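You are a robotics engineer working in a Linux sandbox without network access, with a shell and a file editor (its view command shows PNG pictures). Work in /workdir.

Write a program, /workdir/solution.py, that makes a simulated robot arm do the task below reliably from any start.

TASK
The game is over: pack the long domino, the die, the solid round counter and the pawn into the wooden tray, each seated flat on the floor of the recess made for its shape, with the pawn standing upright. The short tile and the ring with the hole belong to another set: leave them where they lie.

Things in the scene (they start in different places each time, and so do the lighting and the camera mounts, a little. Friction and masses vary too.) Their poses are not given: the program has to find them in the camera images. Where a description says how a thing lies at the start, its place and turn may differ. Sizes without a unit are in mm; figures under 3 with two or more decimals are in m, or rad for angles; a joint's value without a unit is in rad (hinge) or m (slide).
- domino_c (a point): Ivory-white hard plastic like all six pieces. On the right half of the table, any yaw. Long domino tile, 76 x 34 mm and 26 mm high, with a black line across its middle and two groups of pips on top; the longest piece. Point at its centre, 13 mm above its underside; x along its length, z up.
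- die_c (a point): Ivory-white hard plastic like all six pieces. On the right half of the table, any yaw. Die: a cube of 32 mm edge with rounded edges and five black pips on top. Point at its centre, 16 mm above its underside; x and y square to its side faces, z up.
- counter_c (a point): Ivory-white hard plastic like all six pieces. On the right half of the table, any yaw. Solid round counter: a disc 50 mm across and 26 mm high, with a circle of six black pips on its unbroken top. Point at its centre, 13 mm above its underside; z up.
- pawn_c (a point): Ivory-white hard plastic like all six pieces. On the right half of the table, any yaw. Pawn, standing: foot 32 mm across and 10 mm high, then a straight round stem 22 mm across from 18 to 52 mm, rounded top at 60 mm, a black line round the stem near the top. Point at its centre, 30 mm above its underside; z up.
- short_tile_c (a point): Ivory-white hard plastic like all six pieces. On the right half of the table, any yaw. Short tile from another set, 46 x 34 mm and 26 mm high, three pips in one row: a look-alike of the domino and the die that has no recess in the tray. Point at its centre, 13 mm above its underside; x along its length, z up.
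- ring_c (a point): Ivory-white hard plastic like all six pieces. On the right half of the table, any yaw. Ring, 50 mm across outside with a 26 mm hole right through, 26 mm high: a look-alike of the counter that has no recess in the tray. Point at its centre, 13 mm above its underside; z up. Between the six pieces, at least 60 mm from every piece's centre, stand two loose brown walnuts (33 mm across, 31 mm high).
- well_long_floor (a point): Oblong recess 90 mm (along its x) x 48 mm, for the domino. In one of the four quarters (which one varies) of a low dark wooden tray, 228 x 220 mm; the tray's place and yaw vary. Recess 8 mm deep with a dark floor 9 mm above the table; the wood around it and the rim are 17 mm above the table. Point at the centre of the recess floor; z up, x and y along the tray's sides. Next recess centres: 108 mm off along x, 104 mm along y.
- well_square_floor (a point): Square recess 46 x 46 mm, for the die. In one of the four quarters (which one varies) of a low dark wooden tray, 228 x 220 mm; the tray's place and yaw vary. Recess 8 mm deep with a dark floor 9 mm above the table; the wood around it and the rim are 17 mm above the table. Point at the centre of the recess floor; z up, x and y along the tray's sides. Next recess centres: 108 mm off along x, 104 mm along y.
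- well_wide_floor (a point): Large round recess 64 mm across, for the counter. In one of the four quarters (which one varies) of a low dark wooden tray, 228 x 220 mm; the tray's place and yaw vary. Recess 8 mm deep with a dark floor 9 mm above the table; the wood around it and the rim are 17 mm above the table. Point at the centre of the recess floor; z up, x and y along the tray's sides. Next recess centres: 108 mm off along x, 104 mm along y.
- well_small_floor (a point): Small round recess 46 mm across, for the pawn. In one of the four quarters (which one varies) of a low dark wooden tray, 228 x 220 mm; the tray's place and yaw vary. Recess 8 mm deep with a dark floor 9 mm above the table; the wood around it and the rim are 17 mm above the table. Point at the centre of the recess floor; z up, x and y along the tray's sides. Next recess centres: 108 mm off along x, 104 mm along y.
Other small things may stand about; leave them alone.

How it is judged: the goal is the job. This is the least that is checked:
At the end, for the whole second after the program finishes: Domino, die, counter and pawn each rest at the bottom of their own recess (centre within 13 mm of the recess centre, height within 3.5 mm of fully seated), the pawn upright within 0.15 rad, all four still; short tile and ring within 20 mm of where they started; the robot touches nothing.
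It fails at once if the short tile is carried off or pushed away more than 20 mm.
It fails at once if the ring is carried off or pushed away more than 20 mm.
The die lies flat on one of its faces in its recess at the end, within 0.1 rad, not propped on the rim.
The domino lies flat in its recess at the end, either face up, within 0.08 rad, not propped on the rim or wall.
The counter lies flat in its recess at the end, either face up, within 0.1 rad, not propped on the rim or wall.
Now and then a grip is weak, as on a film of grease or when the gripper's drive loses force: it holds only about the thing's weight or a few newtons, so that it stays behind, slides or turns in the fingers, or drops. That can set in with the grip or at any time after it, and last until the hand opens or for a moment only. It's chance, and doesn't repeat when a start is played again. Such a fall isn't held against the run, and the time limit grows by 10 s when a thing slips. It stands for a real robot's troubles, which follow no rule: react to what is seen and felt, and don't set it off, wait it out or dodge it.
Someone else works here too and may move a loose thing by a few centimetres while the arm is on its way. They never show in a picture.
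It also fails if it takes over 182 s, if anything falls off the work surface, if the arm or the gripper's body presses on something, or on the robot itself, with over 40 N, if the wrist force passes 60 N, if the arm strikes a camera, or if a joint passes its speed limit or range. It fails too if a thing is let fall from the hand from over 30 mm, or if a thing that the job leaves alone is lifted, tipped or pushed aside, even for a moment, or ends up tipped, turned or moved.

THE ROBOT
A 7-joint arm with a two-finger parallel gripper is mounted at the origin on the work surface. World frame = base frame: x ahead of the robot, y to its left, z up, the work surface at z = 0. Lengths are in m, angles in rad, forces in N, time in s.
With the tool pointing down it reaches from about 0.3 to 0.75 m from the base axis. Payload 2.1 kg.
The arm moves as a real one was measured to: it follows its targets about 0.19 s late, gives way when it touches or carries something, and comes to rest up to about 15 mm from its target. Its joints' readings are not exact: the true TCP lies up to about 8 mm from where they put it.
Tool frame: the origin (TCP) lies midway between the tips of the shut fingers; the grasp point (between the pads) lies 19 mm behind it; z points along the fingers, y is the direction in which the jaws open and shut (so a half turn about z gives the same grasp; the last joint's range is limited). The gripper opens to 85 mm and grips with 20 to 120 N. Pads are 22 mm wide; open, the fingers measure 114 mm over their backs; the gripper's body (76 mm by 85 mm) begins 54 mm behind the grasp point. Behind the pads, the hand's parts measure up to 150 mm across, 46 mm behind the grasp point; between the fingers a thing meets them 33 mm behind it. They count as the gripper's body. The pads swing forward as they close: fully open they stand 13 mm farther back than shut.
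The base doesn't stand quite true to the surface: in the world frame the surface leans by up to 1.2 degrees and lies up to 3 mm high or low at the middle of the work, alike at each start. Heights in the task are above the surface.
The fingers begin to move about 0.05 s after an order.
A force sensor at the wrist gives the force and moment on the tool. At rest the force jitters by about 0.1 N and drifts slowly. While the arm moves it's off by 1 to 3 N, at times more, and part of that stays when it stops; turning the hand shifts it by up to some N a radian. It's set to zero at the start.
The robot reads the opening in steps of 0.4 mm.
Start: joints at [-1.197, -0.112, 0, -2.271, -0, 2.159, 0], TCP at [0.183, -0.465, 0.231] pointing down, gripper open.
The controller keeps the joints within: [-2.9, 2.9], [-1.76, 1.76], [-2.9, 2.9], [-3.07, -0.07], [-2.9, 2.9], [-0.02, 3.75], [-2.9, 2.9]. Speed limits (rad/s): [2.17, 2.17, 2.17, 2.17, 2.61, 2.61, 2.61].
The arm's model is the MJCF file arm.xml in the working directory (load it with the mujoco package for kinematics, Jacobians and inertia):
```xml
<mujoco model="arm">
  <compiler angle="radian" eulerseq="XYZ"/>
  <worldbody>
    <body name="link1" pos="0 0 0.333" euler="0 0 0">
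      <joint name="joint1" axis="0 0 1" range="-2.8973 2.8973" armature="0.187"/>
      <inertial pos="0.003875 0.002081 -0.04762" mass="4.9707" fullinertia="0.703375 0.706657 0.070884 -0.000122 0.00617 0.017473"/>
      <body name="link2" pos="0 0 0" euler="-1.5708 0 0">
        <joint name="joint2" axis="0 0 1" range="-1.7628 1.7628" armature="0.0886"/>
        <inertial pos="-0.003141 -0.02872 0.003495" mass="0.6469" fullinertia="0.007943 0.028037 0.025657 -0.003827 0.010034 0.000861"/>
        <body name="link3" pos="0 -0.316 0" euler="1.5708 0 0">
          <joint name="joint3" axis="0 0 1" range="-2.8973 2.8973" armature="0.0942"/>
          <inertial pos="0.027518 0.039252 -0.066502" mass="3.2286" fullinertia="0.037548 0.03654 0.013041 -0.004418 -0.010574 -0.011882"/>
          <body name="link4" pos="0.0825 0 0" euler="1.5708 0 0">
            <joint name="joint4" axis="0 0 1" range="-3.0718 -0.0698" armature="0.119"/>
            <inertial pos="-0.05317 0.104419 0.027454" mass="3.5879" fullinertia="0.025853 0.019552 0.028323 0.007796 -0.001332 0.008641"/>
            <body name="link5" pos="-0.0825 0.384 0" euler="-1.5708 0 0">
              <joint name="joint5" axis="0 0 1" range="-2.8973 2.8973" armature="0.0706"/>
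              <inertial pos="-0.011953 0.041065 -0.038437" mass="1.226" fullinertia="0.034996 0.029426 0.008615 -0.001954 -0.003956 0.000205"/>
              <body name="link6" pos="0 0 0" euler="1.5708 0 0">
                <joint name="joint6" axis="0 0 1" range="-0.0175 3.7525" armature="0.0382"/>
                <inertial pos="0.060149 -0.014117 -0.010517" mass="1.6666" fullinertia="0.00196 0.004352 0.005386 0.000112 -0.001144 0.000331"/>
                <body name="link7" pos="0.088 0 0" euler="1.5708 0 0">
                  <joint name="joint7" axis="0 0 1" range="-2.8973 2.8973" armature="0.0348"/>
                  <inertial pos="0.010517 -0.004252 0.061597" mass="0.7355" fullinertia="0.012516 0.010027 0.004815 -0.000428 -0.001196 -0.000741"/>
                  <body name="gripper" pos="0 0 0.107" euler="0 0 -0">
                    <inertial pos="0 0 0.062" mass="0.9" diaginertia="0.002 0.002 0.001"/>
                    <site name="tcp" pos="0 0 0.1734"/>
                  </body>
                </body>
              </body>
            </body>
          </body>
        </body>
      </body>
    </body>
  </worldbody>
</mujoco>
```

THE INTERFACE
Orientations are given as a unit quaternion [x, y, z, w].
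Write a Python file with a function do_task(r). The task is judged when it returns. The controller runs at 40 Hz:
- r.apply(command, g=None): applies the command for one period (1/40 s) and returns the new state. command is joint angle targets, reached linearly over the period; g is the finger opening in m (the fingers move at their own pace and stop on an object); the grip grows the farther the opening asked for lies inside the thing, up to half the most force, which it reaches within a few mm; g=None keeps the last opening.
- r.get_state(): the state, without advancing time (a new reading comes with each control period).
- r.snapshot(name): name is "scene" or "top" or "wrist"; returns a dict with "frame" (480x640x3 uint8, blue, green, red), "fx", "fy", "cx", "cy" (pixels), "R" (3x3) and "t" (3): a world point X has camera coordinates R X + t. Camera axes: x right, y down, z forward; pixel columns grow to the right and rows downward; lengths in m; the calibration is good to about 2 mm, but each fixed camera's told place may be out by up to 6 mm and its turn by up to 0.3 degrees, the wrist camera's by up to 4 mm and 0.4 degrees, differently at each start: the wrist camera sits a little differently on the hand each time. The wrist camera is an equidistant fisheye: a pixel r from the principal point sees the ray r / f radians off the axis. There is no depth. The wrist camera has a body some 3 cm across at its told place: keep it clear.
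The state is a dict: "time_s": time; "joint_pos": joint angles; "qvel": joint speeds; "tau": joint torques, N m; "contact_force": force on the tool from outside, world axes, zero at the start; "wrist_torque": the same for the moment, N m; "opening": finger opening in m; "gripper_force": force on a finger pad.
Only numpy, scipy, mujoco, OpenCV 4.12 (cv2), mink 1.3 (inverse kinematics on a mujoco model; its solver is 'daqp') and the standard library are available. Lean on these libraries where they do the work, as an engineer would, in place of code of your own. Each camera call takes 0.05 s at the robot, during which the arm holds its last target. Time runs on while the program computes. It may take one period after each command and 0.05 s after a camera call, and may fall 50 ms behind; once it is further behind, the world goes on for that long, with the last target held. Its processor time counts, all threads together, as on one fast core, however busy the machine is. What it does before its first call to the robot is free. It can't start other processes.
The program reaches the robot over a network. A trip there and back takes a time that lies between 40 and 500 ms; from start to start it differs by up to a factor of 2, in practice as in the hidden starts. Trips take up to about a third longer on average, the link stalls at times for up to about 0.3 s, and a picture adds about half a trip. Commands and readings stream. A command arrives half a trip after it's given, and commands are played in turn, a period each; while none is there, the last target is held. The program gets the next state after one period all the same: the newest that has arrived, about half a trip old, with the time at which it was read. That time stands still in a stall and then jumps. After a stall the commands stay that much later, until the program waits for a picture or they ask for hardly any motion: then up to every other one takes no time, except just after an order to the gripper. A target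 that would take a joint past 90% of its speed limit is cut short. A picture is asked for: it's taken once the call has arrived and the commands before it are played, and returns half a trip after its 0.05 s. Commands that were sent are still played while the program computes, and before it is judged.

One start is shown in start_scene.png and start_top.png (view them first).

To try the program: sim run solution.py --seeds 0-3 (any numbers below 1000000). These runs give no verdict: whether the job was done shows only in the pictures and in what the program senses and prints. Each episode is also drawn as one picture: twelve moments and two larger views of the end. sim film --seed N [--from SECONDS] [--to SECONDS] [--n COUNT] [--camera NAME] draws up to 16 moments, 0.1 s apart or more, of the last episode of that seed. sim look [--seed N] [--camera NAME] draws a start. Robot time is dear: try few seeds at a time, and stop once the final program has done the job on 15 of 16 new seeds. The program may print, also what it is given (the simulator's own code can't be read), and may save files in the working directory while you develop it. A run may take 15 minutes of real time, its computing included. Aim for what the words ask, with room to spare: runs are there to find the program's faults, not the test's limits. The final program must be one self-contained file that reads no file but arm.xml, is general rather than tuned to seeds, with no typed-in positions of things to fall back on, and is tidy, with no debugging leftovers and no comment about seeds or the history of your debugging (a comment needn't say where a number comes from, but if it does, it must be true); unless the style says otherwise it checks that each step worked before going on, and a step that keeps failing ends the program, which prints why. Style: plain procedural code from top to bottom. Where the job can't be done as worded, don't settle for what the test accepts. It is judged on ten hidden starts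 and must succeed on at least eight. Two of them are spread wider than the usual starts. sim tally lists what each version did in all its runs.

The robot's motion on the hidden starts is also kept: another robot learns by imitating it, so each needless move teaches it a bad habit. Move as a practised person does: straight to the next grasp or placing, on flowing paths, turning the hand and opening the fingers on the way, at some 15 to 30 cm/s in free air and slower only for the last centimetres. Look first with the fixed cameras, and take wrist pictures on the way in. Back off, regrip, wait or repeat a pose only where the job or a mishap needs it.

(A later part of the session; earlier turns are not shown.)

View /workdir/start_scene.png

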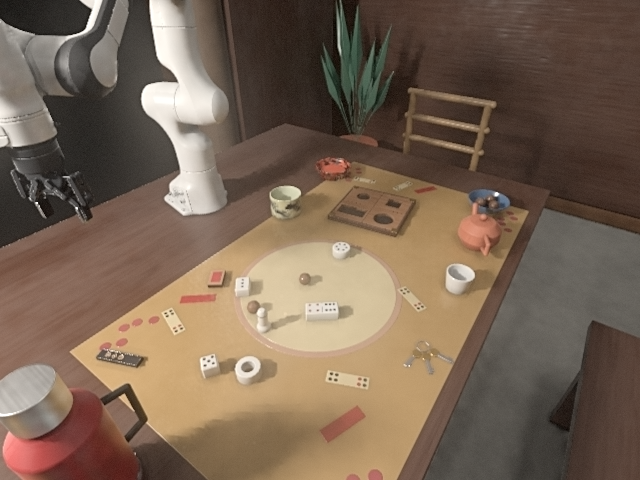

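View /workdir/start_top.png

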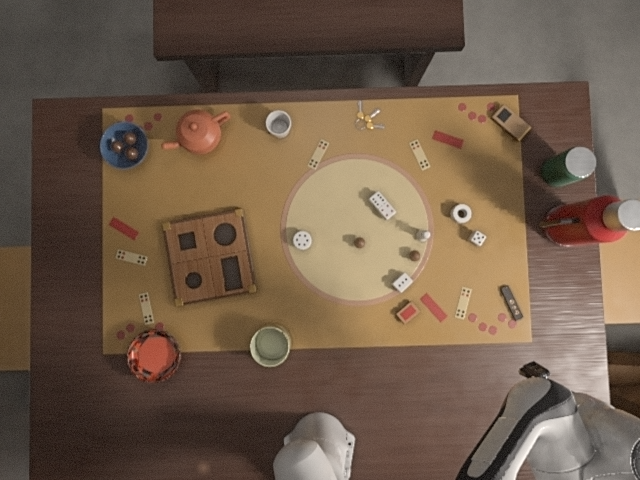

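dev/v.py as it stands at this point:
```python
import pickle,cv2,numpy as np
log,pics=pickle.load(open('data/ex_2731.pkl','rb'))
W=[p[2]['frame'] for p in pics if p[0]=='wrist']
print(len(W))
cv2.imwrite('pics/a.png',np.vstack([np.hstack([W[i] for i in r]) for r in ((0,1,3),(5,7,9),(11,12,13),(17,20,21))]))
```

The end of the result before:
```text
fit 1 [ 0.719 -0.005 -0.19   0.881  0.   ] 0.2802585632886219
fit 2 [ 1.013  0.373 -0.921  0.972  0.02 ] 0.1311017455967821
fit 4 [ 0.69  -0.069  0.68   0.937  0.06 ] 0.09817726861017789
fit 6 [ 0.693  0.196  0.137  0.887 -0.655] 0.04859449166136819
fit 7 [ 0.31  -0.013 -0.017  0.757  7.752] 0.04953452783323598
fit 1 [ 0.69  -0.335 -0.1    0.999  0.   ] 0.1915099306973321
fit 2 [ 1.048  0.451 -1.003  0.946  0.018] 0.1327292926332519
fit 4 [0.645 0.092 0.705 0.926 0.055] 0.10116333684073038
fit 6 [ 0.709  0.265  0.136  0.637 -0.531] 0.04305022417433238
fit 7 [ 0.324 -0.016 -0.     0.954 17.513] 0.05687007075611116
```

```bash
cd /workdir; cat > dev/v.py <<'E'
import pickle,cv2,numpy as np
rows=[]
for fn in('2731','2732'):
  log,pics=pickle.load(open(f'data/ex_{fn}.pkl','rb'))
  W=[p[2]['frame'] for p in pics if p[0]=='wrist']
  ims=[W[i][170:360,200:390] for i in (1,3,5,7,9)]
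  rows.append(np.hstack(ims))
  g=cv2.GaussianBlur(rows[-1],(0,0),0.7).astype(np.float32)+1
  rows.append(cv2.applyColorMap(np.clip((g.min(2)/g.max(2)-0.4)/0.6*255,0,255).astype(np.uint8),cv2.COLORMAP_JET))
cv2.imwrite('pics/a.png',cv2.resize(np.vstack(rows),None,fx=2,fy=2,interpolation=cv2.INTER_CUBIC))
import glob
D=[pickle.load(open(f,'rb')) for f in sorted(glob.glob('data/cap*.pkl'))]
cv2.imwrite('pics/b.png',np.vstack([np.hstack([d['wrist']['frame'][290:] for d in D[3*i:3*i+3]]) for i in range(4)]))
E
python dev/v.py
```

View /workdir/pics/a.png

View /workdir/pics/b.png

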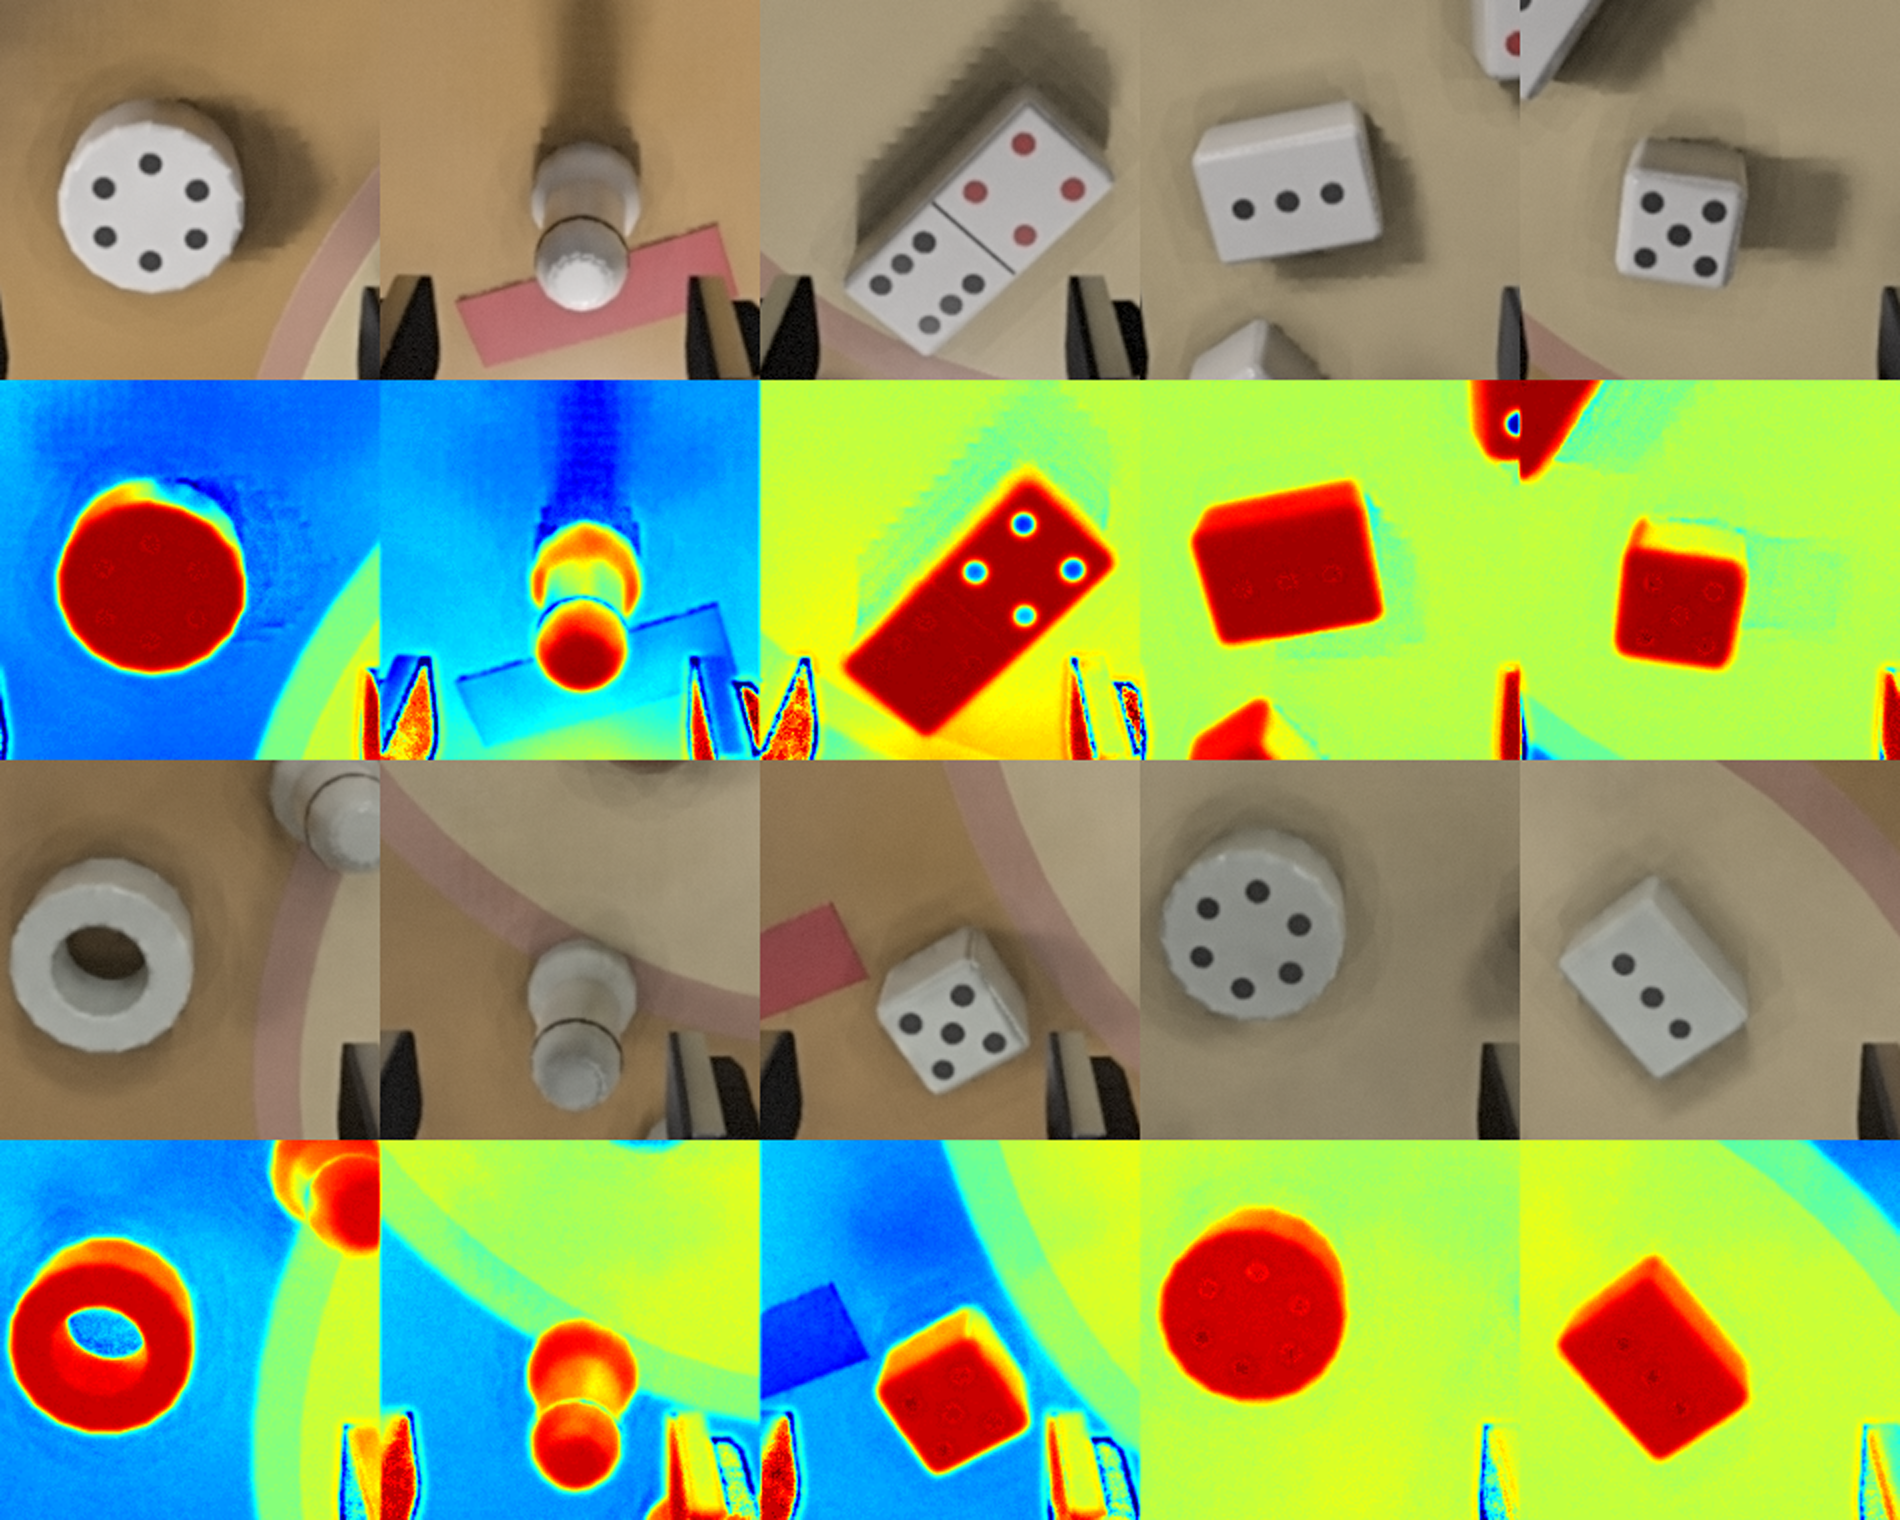

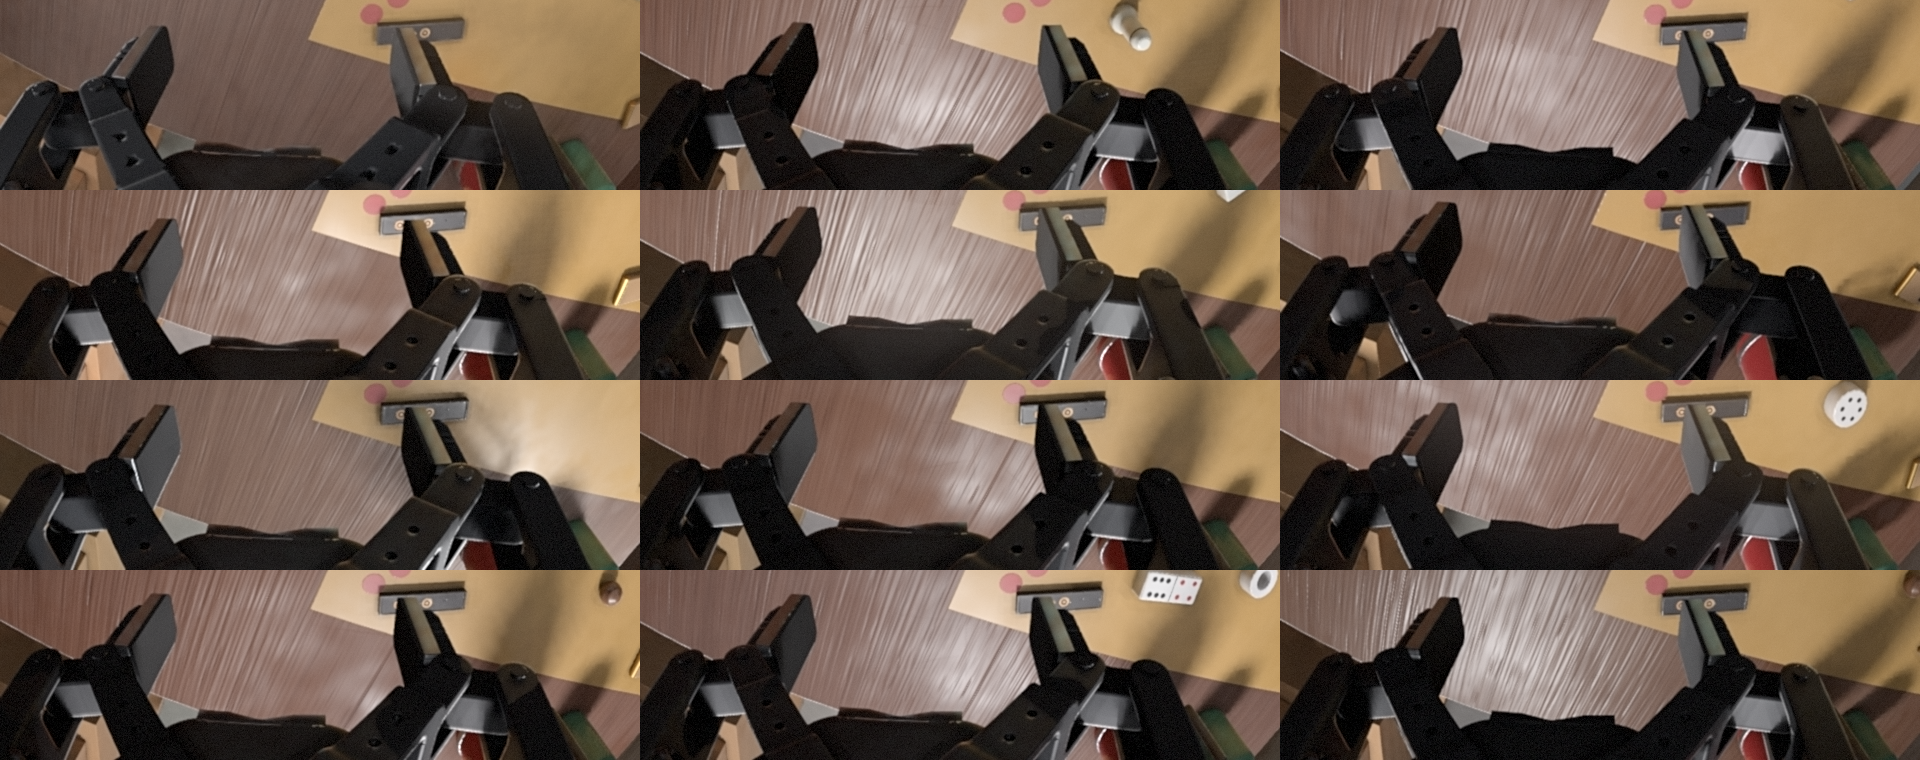

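```bash
cd /workdir; cat > dev/vis.py <<'E'
import itertools
from types import SimpleNamespace

import cv2
import mink
import mujoco
import numpy as np
from scipy.optimize import least_squares, linear_sum_assignment
from scipy.spatial import cKDTree
from scipy.spatial.transform import Rotation

cv2.setNumThreads(1)

# Length, width and height of the pieces, and length and width of their recesses.
SIZE = {"pawn": (0.032, 0.032, 0.060), "domino": (0.076, 0.034, 0.026), "die": (0.032, 0.032, 0.032),
        "counter": (0.050, 0.050, 0.026), "tile": (0.046, 0.034, 0.026), "ring": (0.050, 0.050, 0.026)}
WELL = {"pawn": (0.046, 0.046), "domino": (0.090, 0.048), "die": (0.046, 0.046), "counter": (0.064, 0.064)}
ROUND = ("pawn", "counter", "ring")
FLOOR_Z, WOOD_Z = 0.009, 0.017
QUARTERS = np.array([[1, 1], [-1, 1], [-1, -1], [1, -1]]) * [0.054, 0.052]
WOOD_SIZE = (0.216, 0.208)
PAD_WIDTH = 0.022


# ---------------------------------------------------------------- geometry

def pose(position, turn=np.eye(3)):
    T = np.eye(4)
    T[:3, :3], T[:3, 3] = turn, position
    return T


def turn_about(axis, angle):
    return cv2.Rodrigues(np.eye(3)["xyz".index(axis)] * angle)[0]


def transform(T, points):
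    return points @ T[:3, :3].T + T[:3, 3]


def yaw_of(T):
    return np.arctan2(T[1, 0], T[0, 0])


def wrap(angle, period=2 * np.pi):
    return (angle + period / 2) % period - period / 2


def circle(radius, z, count=24):
    a = np.arange(count) * 2 * np.pi / count
    return np.c_[radius * np.cos(a), radius * np.sin(a), np.full(count, z)]


def rectangle(length, width, z):
    return np.c_[np.sign(QUARTERS) * [length / 2, width / 2], np.full(4, z)]


def along(loop, spacing):
    """Evenly spaced points on a closed polygon, with the tangents there."""
    sides = np.roll(loop, -1, 0) - loop
    ends = np.cumsum(np.linalg.norm(sides, axis=1))
    s = np.arange(spacing / 2, ends[-1], spacing)
    i = np.searchsorted(ends, s)
    tangents = sides[i] / np.linalg.norm(sides[i], axis=1, keepdims=True)
    return loop[i] + sides[i] - tangents * (ends[i] - s)[:, None], tangents


def convex_parts(name):
    """A piece as corner clouds of convex parts, about its centre."""
    length, width, height = SIZE[name]
    if name == "pawn":
        dome = [circle(0.011 * np.cos(a), 0.022 + 0.008 * np.sin(a)) for a in (0, 0.4, 0.8, 1.2)]
        return [np.vstack([circle(0.016, -0.030), circle(0.016, -0.020), circle(0.011, -0.012)]),
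                np.vstack([circle(0.011, -0.012)] + dome)]
    levels = (-height / 2 + 0.001, height / 2 - 0.001)
    if name in ROUND:
        return [np.vstack([circle(length / 2, z) for z in levels])]
    return [np.vstack([rectangle(length - 0.0005, width - 0.0005, z) for z in levels])]


PARTS = {name: convex_parts(name) for name in SIZE}


# ---------------------------------------------------------------- pictures

def prepare(shot, fisheye):
    """Camera model and the two maps that all looking is done in: brightness and greyness."""
    smooth = cv2.GaussianBlur(shot["frame"].astype(np.float32), (0, 0), 0.8) + 2
    blue, green, red = cv2.split(smooth)
    return SimpleNamespace(
        R=np.array(shot["R"]), eye=-np.array(shot["R"]).T @ shot["t"], fisheye=fisheye,
        focal=np.array([shot["fx"], shot["fy"]]), centre=np.array([shot["cx"], shot["cy"]]),
        light=0.114 * blue + 0.587 * green + 0.299 * red, brown=green / red,
        grey=cv2.min(blue, cv2.min(green, red)) / cv2.max(blue, cv2.max(green, red)),
        clear=np.ones(blue.shape, np.uint8))


def project(pic, points):
    c = (points - pic.eye) @ pic.R.T
    if not pic.fisheye:
        return c[:, :2] / c[:, 2:] * pic.focal + pic.centre
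    off_axis = np.hypot(c[:, :1], c[:, 1:2]) + 1e-12
    return c[:, :2] * np.arctan2(off_axis, c[:, 2:]) / off_axis * pic.focal + pic.centre


def on_plane(pic, pixels, z):
    """Where the rays through some pixels meet the level plane at height z."""
    u = (np.reshape(pixels, (-1, 2)) - pic.centre) / pic.focal
    angle = np.linalg.norm(u, axis=1, keepdims=True)
    rays = np.c_[u * np.sinc(angle / np.pi), np.cos(angle)] if pic.fisheye else np.c_[u, np.ones(len(u))]
    rays = rays @ pic.R
    return pic.eye + rays * (z - pic.eye[2]) / np.minimum(rays[:, 2:], -1e-3)


def sample(image, pixels):
    return cv2.remap(image, np.float32(pixels), None, cv2.INTER_LINEAR)


def blobs(mask, least):
    """Outer contours of the patches in a mask that cover at least so many pixels."""
    contours = cv2.findContours(np.uint8(mask), cv2.RETR_EXTERNAL, cv2.CHAIN_APPROX_NONE)[0]
    return [c[:, 0] for c in contours if cv2.contourArea(c) >= least]


def pixels_within(contour):
    x, y, w, h = cv2.boundingRect(np.int32(contour))
    patch = cv2.fillPoly(np.zeros((h, w), np.uint8), [np.int32(contour) - [x, y]], 1)
    return np.argwhere(patch)[:, ::-1] + [x, y]


def values_at(image, pixels):
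    return image[np.clip(pixels[:, 1], 0, image.shape[0] - 1), np.clip(pixels[:, 0], 0, image.shape[1] - 1)]


def hide(pic, points, margin):
    """Leave out of all looking what lies behind the convex hull of some points."""
    hull = cv2.convexHull(np.int32(project(pic, points)))
    cv2.fillConvexPoly(pic.clear, hull, 0)
    cv2.polylines(pic.clear, [hull], True, 0, 2 * margin)


# ---------------------------------------------------------------- fitting outlines to edges

def white_inside(pic, lines):
    """Edge strength along lines of pixels that run outward from a white piece."""
    grey, light = sample(pic.grey, lines), np.log(sample(pic.light, lines) + 1)
    return np.maximum(-np.gradient(grey, axis=1), 0) / 0.025 + np.abs(np.gradient(light, axis=1)) / 0.12


def dark_inside(pic, lines):
    """Edge strength along lines of pixels that run outward from something dark."""
    light = sample(pic.light, lines)
    return np.gradient(light, axis=1) / (0.08 * light.max(axis=1, keepdims=True) + 1)


def in_picture(pic, T, points, tangents):
    """Pixels and outward normals of an outline that runs anticlockwise as the camera sees it."""
    pixels = project(pic, transform(T, points))
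    ahead = project(pic, transform(T, points + 1e-4 * tangents)) - pixels
    return pixels, np.c_[-ahead[:, 1], ahead[:, 0]] / np.linalg.norm(ahead, axis=1, keepdims=True)


def fit_edges(pic, start, outline, strength, slack, reaches, axes=np.eye(3)):
    """Move a pose until its outline lies on edges in the picture.

    slack is how far the pose is likely to be out along and about the given axes (0: not at all),
    and reaches are the widths of the search, in pixels, in each round.
    Returns the pose and the share of the visible outline that has an edge under it.
    """
    slack = np.array(slack, float)
    free = np.flatnonzero(slack)

    def moved(x):
        step = np.zeros(6)
        step[free] = x * slack[free]
        return pose(start[:3, 3] + axes @ step[:3], cv2.Rodrigues(axes @ step[3:])[0] @ start[:3, :3])

    x = np.zeros(len(free))
    for reach in reaches:
        points, tangents = outline(moved(x))
        pixels, normals = in_picture(pic, moved(x), points, tangents)
        offsets = np.arange(-reach - 1, reach + 2)
        lines = pixels[:, None] + offsets[:, None] * normals[:, None]
        seen = sample(pic.clear, lines).min(axis=1) > 0
        if seen.sum() < 10:
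            return start, 0.0
        points, pixels, normals = points[seen], pixels[seen], normals[seen]
        edge = strength(pic, lines[seen])
        best = 1 + np.argmax((edge * (1 - 0.4 * (offsets / reach) ** 2))[:, 1:-1], axis=1)
        before, peak, after = (edge[np.arange(len(best)), best + k] for k in (-1, 0, 1))
        shift = offsets[best] + np.clip((after - before) / 2 / np.maximum(2 * peak - before - after, 1e-6), -1, 1)
        found, weight = pixels + shift[:, None] * normals, np.clip(peak, 0, 1)

        def misses(x):
            return np.sum((project(pic, transform(moved(x), points)) - found) * normals, axis=1)

        x = least_squares(lambda x: np.r_[weight * misses(x), x], x, loss="cauchy",
                          f_scale=max(reach / 4, 0.7), max_nfev=6).x
    return moved(x), float(np.mean(weight * (np.abs(misses(x)) < 1.5)))


def hull_loop(pic, T, corners):
    """Those corners of a convex body that form its outline, anticlockwise as the camera sees it."""
    pixels = np.float32(project(pic, transform(T, corners)))
    return corners[cv2.convexHull(pixels, clockwise=True, returnPoints=False)[:, 0]]


def top_face(name, T):
    corners = PARTS[name][-1]
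    height = corners @ T[2, :3]
    return corners[height > height.max() - 0.012]


def piece_outline(pic, name, T):
    """Points and tangents of a piece's silhouette and of the rim of its top face."""
    loops = [hull_loop(pic, T, part) for part in PARTS[name]]
    if name != "pawn":
        loops.append(hull_loop(pic, T, top_face(name, T)))
    outlines = [along(loop, 0.003) for loop in loops]
    if name == "pawn":
        for i, other in enumerate(loops[::-1]):
            cover = np.float32(project(pic, transform(T, other)))
            bare = [cv2.pointPolygonTest(cover, p, False) < 0 for p in project(pic, transform(T, outlines[i][0]))]
            outlines[i] = [a[bare] for a in outlines[i]]
    return [np.vstack(a) for a in zip(*outlines)]


def pad_outline(opening):
    """The free edges of the two finger pads in the tool frame, as the wrist camera sees them."""
    z, x, points, tangents = -pad_retreat(opening), PAD_WIDTH / 2, [], []
    for side in (1, -1):
        y = side * opening / 2
        corners = np.array([[-x, y + side * 0.005, z], [-x, y, z], [x, y, z], [x, y, z - 0.020]])[::side]
        for a, b in zip(corners, corners[1:]):
            points.append(np.linspace(a, b, 12)[2:-2])
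            tangents.append(np.tile((a - b) / np.linalg.norm(b - a), (8, 1)))
    return np.vstack(points), np.vstack(tangents)


def pad_retreat(opening):
    """How far the finger tips stand behind the TCP; they swing on an arc."""
    return np.interp(opening, [0, 0.02, 0.035, 0.05, 0.06, 0.07, 0.085], [0, 0.0009, 0.0024, 0.0046, 0.0065, 0.0088, 0.013])


def tray_outline(pic, layout, T):
    """Edges of the tray that are dark on one side: the hidden walls of the recesses, and the border."""
    eye = transform(np.linalg.inv(T), pic.eye)
    points, tangents = along(rectangle(*WOOD_SIZE, WOOD_Z)[::-1], 0.006)
    plain = np.min(np.array(WOOD_SIZE) / 2 - np.abs(points[:, :2]), axis=1) > -1
    plain = np.max(np.array(WOOD_SIZE) / 2 - np.abs(points[:, :2]), axis=1) > 0.018
    outlines = [(points[plain], tangents[plain])]
    for name, centre in layout.items():
        rim = circle(WELL[name][0] / 2, WOOD_Z, 48) if name in ROUND else rectangle(*WELL[name], WOOD_Z)
        points, tangents = along(rim + np.r_[centre, 0], 0.003)
        hidden = np.cross(tangents, eye - points)[:, 2] < 0.01
        outlines.append((points[hidden], tangents[hidden]))
    return [np.vstack(a) for a in zip(*outlines)]


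# ---------------------------------------------------------------- the view from above

def describe(pic, contour, z):
    """Place, size and looks of a patch that lies at height z."""
    centre, size, angle = cv2.minAreaRect(np.float32(on_plane(pic, contour, z)[:, :2] * 1000))
    inside = pixels_within(contour)
    points = on_plane(pic, inside, z)[:, :2]
    core = np.linalg.norm(points - np.array(centre) / 1000, axis=1) < 0.010
    light = values_at(pic.light, inside)
    return SimpleNamespace(
        xy=np.array(centre) / 1000, size=np.sort(size)[::-1] / 1000, points=points,
        yaw=np.radians(angle) + (np.pi / 2 if size[1] > size[0] else 0), light=np.median(light),
        fill=cv2.contourArea(np.float32(on_plane(pic, contour, z)[:, :2] * 1000)) / max(size[0] * size[1], 1),
        hole=np.mean(values_at(pic.grey, inside)[core] < 0.8) if core.any() else 1.0,
        pips=1 - light[core].min() / np.percentile(light, 90) if core.any() else 0.0)
E
cat > dev/t1.py <<'E'
import sys,pickle,glob;sys.path.insert(0,'dev')
from vis import *
np.set_printoptions(precision=3,suppress=True,linewidth=160)
for f in sorted(glob.glob('data/cap*.pkl')):
    pic=prepare(pickle.load(open(f,'rb'))['top'],False);print(f)
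    for c in blobs(pic.grey>0.8,12):
        b=describe(pic,c,0.026)
        if .27<b.xy[0]<.8 and abs(b.xy[1])<.6: print('  ',b.xy,(b.size*1000).round(),'L%.0f fill%.2f hole%.2f pips%.2f'%(b.light,b.fill,b.hole,b.pips))
E
python dev/t1.py
```

```text
data/cap00_1097.pkl
   [ 0.371 -0.503] [26. 11.] L65 fill0.72 hole0.00 pips0.09
   [ 0.404 -0.292] [30. 28.] L168 fill0.88 hole0.00 pips0.29
   [0.426 0.346] [42. 41.] L63 fill0.78 hole0.00 pips0.05
   [ 0.432 -0.056] [47. 35.] L182 fill0.86 hole0.00 pips0.30
   [0.458 0.248] [24. 23.] L56 fill0.76 hole0.00 pips0.13
   [ 0.533 -0.322] [29. 15.] L157 fill0.61 hole0.00 pips0.27
   [0.528 0.378] [71. 30.] L62 fill0.87 hole0.00 pips0.06
   [0.56  0.281] [28. 27.] L60 fill0.82 hole0.00 pips0.10
   [ 0.558 -0.002] [76. 36.] L173 fill0.86 hole0.00 pips0.12
   [ 0.599 -0.364] [46. 43.] L171 fill0.81 hole1.00 pips0.72
   [ 0.592 -0.158] [47. 47.] L178 fill0.78 hole0.00 pips0.18
   [0.798 0.167] [65. 61.] L149 fill0.78 hole0.00 pips0.28
data/cap01_1102.pkl
   [ 0.405 -0.518] [14. 11.] L204 fill0.80 hole0.00 pips0.29
   [ 0.413 -0.25 ] [45. 36.] L192 fill0.85 hole0.00 pips0.29
   [ 0.457 -0.082] [49. 46.] L184 fill0.81 hole0.00 pips0.16
   [0.498 0.242] [24. 22.] L58 fill0.81 hole0.00 pips0.08
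   [0.504 0.139] [42. 42.] L64 fill0.82 hole0.00 pips0.04
   [ 0.539 -0.178] [33. 33.] L176 fill0.87 hole0.00 pips0.28
   [ 0.55  -0.357] [78. 33.] L184 fill0.87 hole0.00 pips0.09
   [ 0.597 -0.07 ] [49. 46.] L178 fill0.81 hole0.95 pips0.76
   [0.606 0.248] [27. 24.] L61 fill0.95 hole0.00 pips0.06
   [0.611 0.144] [73. 30.] L70 fill0.92 hole0.00 pips0.06
   [0.775 0.109] [63. 63.] L128 fill0.81 hole0.00 pips0.42
data/cap02_1100.pkl
   [ 0.369 -0.515] [42. 16.] L110 fill0.67 hole0.00 pips0.29
   [ 0.37  -0.386] [47. 46.] L201 fill0.80 hole0.00 pips0.13
   [ 0.429 -0.24 ] [50. 47.] L189 fill0.78 hole0.91 pips0.80
   [0.468 0.046] [40. 37.] L63 fill0.82 hole0.00 pips0.04
   [ 0.48  -0.413] [32. 31.] L191 fill0.85 hole0.00 pips0.25
   [0.497 0.146] [69. 27.] L62 fill0.86 hole0.00 pips0.09
   [ 0.566 -0.162] [76. 32.] L183 fill0.96 hole0.00 pips0.10
   [0.571 0.017] [25. 24.] L63 fill0.83 hole0.00 pips0.06
   [0.6   0.115] [21. 19.] L62 fill0.83 hole0.00 pips0.08
   [ 0.659 -0.127] [27. 16.] L186 fill0.85 hole0.00 pips0.37
   [ 0.664 -0.221] [47. 36.] L193 fill0.84 hole0.00 pips0.30
data/cap03_1096.pkl
   [ 0.324 -0.292] [26. 17.] L176 fill0.66 hole0.00 pips0.43
   [ 0.364 -0.516] [45. 17.] L92 fill0.62 hole0.00 pips0.34
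   [0.366 0.227] [28. 27.] L58 fill0.84 hole0.00 pips0.07
   [0.401 0.324] [43. 42.] L59 fill0.76 hole0.00 pips0.06
   [ 0.442 -0.087] [49. 49.] L178 fill0.80 hole0.89 pips0.78
   [0.467 0.191] [73. 31.] L67 fill0.87 hole0.00 pips0.06
   [0.502 0.288] [24. 24.] L64 fill0.82 hole0.00 pips0.09
   [ 0.523 -0.382] [51. 46.] L194 fill0.77 hole0.00 pips0.16
   [ 0.535 -0.26 ] [79. 37.] L186 fill0.91 hole0.00 pips0.11
   [ 0.627 -0.232] [49. 37.] L192 fill0.86 hole0.00 pips0.30
   [ 0.676 -0.178] [33. 33.] L176 fill0.89 hole0.00 pips0.25
   [ 0.791 -0.518] [23. 19.] L93 fill0.78 hole0.00 pips0.05
data/cap04_1617.pkl
   [ 0.362 -0.511] [43. 17.] L100 fill0.69 hole0.00 pips0.41
   [ 0.389 -0.377] [76. 34.] L192 fill0.90 hole0.00 pips0.18
   [0.47 0.18] [23. 23.] L59 fill0.76 hole0.00 pips0.12
   [ 0.464 -0.071] [49. 49.] L180 fill0.77 hole0.86 pips0.77
   [ 0.49  -0.211] [35. 30.] L178 fill0.90 hole0.00 pips0.27
   [0.5   0.279] [70. 28.] L59 fill0.86 hole0.00 pips0.11
   [ 0.522 -0.128] [48. 48.] L190 fill0.81 hole0.00 pips0.09
   [ 0.528 -0.412] [46. 35.] L182 fill0.85 hole0.00 pips0.24
   [0.571 0.15 ] [43. 40.] L66 fill0.79 hole0.00 pips0.04
   [0.602 0.247] [27. 26.] L59 fill0.81 hole0.00 pips0.07
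   [ 0.647 -0.226] [29. 20.] L180 fill0.65 hole0.00 pips0.39
   [0.795 0.098] [65. 63.] L131 fill0.80 hole0.00 pips0.45
data/cap05_1620.pkl
   [ 0.368 -0.513] [36. 12.] L87 fill0.60 hole0.00 pips0.11
   [ 0.376 -0.401] [45. 33.] L214 fill0.86 hole0.00 pips0.26
   [0.412 0.392] [27. 27.] L68 fill0.90 hole0.00 pips0.06
   [0.397 0.29 ] [72. 30.] L71 fill0.85 hole0.00 pips0.05
   [ 0.443 -0.373] [31. 31.] L198 fill0.85 hole0.00 pips0.24
   [0.501 0.273] [23. 23.] L59 fill0.76 hole0.00 pips0.08
   [0.517 0.009] [22. 19.] L132 fill0.84 hole0.00 pips0.28
   [0.518 0.376] [41. 40.] L61 fill0.78 hole0.00 pips0.06
   [ 0.524 -0.273] [49. 49.] L199 fill0.79 hole0.00 pips0.16
   [ 0.592 -0.241] [49. 49.] L194 fill0.79 hole0.76 pips0.77
   [0.614 0.043] [79. 36.] L153 fill0.86 hole0.00 pips0.20
   [ 0.792 -0.536] [17. 11.] L53 fill0.81 hole0.00 pips0.12
data/cap06_1623.pkl
   [ 0.41  -0.136] [21. 15.] L174 fill0.68 hole0.00 pips0.24
   [ 0.437 -0.408] [43. 31.] L185 fill0.84 hole0.00 pips0.27
   [ 0.481 -0.099] [45. 45.] L174 fill0.82 hole1.00 pips0.62
   [ 0.519 -0.181] [29. 29.] L169 fill0.86 hole0.00 pips0.24
   [ 0.559 -0.38 ] [45. 43.] L189 fill0.79 hole0.00 pips0.11
   [0.669 0.005] [74. 33.] L173 fill0.89 hole0.00 pips0.09
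data/cap07_1626.pkl
   [ 0.361 -0.519] [56. 16.] L101 fill0.61 hole0.00 pips0.35
   [ 0.43  -0.038] [51. 49.] L180 fill0.78 hole0.00 pips0.13
   [0.462 0.152] [43. 41.] L61 fill0.80 hole0.00 pips0.04
   [ 0.474 -0.322] [77. 35.] L186 fill0.91 hole0.00 pips0.14
   [0.481 0.253] [24. 24.] L57 fill0.76 hole0.00 pips0.10
   [ 0.527 -0.393] [35. 32.] L180 fill0.80 hole0.00 pips0.27
   [0.567 0.133] [30. 29.] L64 fill0.84 hole0.00 pips0.04
   [ 0.613 -0.361] [48. 46.] L189 fill0.81 hole0.68 pips0.94
   [0.586 0.233] [74. 31.] L69 fill0.88 hole0.00 pips0.06
   [ 0.629 -0.046] [48. 35.] L181 fill0.90 hole0.00 pips0.31
   [ 0.662 -0.237] [27. 16.] L178 fill0.71 hole0.00 pips0.39
data/cap08_2140.pkl
   [ 0.316 -0.534] [13. 13.] L136 fill0.69 hole0.00 pips0.13
   [ 0.347 -0.588] [21.  5.] L153 fill0.94 hole0.00 pips0.09
   [ 0.373 -0.51 ] [40. 16.] L121 fill0.72 hole0.00 pips0.21
   [0.395 0.308] [25. 25.] L45 fill0.78 hole0.00 pips0.12
   [ 0.436 -0.376] [45. 32.] L203 fill0.90 hole0.00 pips0.26
   [0.415 0.207] [70. 28.] L51 fill0.86 hole0.00 pips0.08
   [0.5   0.328] [22. 21.] L52 fill0.76 hole0.00 pips0.09
   [ 0.497 -0.041] [45. 45.] L183 fill0.85 hole1.00 pips0.75
   [ 0.5   -0.249] [77. 37.] L191 fill0.88 hole0.00 pips0.12
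   [ 0.516 -0.464] [45. 43.] L201 fill0.81 hole0.00 pips0.19
   [0.52  0.227] [40. 40.] L59 fill0.78 hole0.00 pips0.06
   [ 0.607 -0.191] [24. 16.] L181 fill0.80 hole0.00 pips0.39
   [ 0.602 -0.019] [32. 32.] L173 fill0.84 hole0.00 pips0.28
data/cap09_2137.pkl
   [ 0.367 -0.519] [35. 14.] L86 fill0.68 hole0.00 pips0.17
   [ 0.419 -0.379] [42. 31.] L195 fill0.92 hole0.00 pips0.28
   [ 0.481 -0.225] [46. 46.] L189 fill0.79 hole1.00 pips0.83
   [ 0.495 -0.325] [29. 29.] L185 fill0.80 hole0.00 pips0.24
   [0.498 0.205] [21. 21.] L62 fill0.84 hole0.00 pips0.09
   [0.52  0.104] [41. 41.] L65 fill0.78 hole0.00 pips0.04
   [ 0.57  -0.172] [14. 14.] L194 fill0.86 hole0.00 pips0.32
   [ 0.592 -0.327] [72. 30.] L191 fill0.92 hole0.00 pips0.11
   [0.603 0.228] [27. 27.] L71 fill0.83 hole0.00 pips0.06
   [ 0.628 -0.036] [47. 46.] L185 fill0.76 hole0.00 pips0.21
   [0.624 0.126] [72. 29.] L70 fill0.86 hole0.00 pips0.04
data/cap10_2143.pkl
   [ 0.365 -0.511] [41. 17.] L107 fill0.74 hole0.00 pips0.29
   [ 0.385 -0.258] [48. 45.] L192 fill0.79 hole0.00 pips0.11
   [ 0.45  -0.067] [46. 36.] L185 fill0.86 hole0.00 pips0.28
   [ 0.454 -0.466] [76. 36.] L189 fill0.87 hole0.00 pips0.14
   [0.506 0.035] [24. 24.] L77 fill0.51 hole0.00 pips0.04
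   [ 0.567 -0.154] [24. 16.] L180 fill0.76 hole0.00 pips0.34
   [ 0.574 -0.343] [32. 30.] L180 fill0.86 hole0.00 pips0.26
   [ 0.591 -0.414] [46. 45.] L190 fill0.83 hole0.64 pips0.94
   [0.61  0.012] [63. 21.] L77 fill0.80 hole0.00 pips0.04
   [0.637 0.111] [16. 16.] L78 fill0.79 hole0.00 pips0.05
data/cap11_2146.pkl
   [ 0.363 -0.514] [37. 16.] L114 fill0.71 hole0.00 pips0.20
   [ 0.426 -0.242] [47. 35.] L199 fill0.82 hole0.00 pips0.28
   [ 0.457 -0.08 ] [46. 46.] L186 fill0.81 hole1.00 pips0.77
   [ 0.478 -0.409] [11. 11.] L209 fill0.83 hole0.00 pips0.34
   [0.482 0.232] [19. 19.] L61 fill0.80 hole0.00 pips0.13
   [0.515 0.329] [24. 22.] L60 fill0.80 hole0.00 pips0.06
   [ 0.505 -0.157] [49. 46.] L194 fill0.78 hole0.00 pips0.11
   [ 0.528 -0.317] [31. 31.] L186 fill0.84 hole0.00 pips0.28
   [ 0.569 -0.009] [77. 35.] L183 fill0.89 hole0.00 pips0.14
   [0.583 0.198] [71. 27.] L68 fill0.87 hole0.00 pips0.06
   [0.616 0.294] [41. 38.] L66 fill0.79 hole0.00 pips0.04
   [0.797 0.507] [132. 131.] L70 fill0.79 hole0.20 pips0.46
```

```bash
cd /workdir; mkdir -p data/look; time (for s in $(seq 100 159); do f=$(sim look --seed $s --camera top | awk '{print $2}'); mv $f data/look/top_$s.png; done); ls data/look | wc -l
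```

```text
60

real	2m40.219s
user	0m1.995s
sys	0m0.595s
```

```bash
cd /workdir; python - <<'E'
s=open('dev/vis.py').read()
s=s.replace('''    blue, green, red = cv2.split(smooth)
    return SimpleNamespace(
        R=np.array(shot["R"]), eye=-np.array(shot["R"]).T @ shot["t"], fisheye=fisheye,
        focal=np.array([shot["fx"], shot["fy"]]), centre=np.array([shot["cx"], shot["cy"]]),
        light=0.114 * blue + 0.587 * green + 0.299 * red, brown=green / red,
''','''    few = smooth[::3, ::3].reshape(-1, 3)
    white = few[(few.min(1) > 0.82 * few.max(1)) & (few[:, 1] > 0.8 * np.percentile(few[:, 1], 95))]
    gains = white.mean() / white.mean(0) if len(white) > 30 else np.ones(3, np.float32)
    blue, green, red = (channel * gain for channel, gain in zip(cv2.split(smooth), gains))
    return SimpleNamespace(
        R=np.array(shot["R"]), eye=-np.array(shot["R"]).T @ shot["t"], fisheye=fisheye,
        focal=np.array([shot["fx"], shot["fy"]]), centre=np.array([shot["cx"], shot["cy"]]),
        light=0.114 * blue + 0.587 * green + 0.299 * red, brown=green / red,
''')
open('dev/vis.py','w').write(s)
E
cat > dev/t2.py <<'E'
import sys,pickle,glob;sys.path.insert(0,'dev')
from vis import *
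ref=pickle.load(open(sorted(glob.glob('data/cap*.pkl'))[1],'rb'))['top']
ims=[];
for f in sorted(glob.glob('data/look/top*.png')):
    pic=prepare(dict(ref,frame=cv2.imread(f)),False)
    ims.append(cv2.applyColorMap(np.clip((pic.grey[110:370,100:540]-0.5)/0.5*255,0,255).astype(np.uint8),cv2.COLORMAP_JET))
cv2.imwrite('pics/a.png',np.vstack([np.hstack(ims[4*i:4*i+4]) for i in range(7)]))
E
python dev/t2.py
```

View /workdir/pics/a.png

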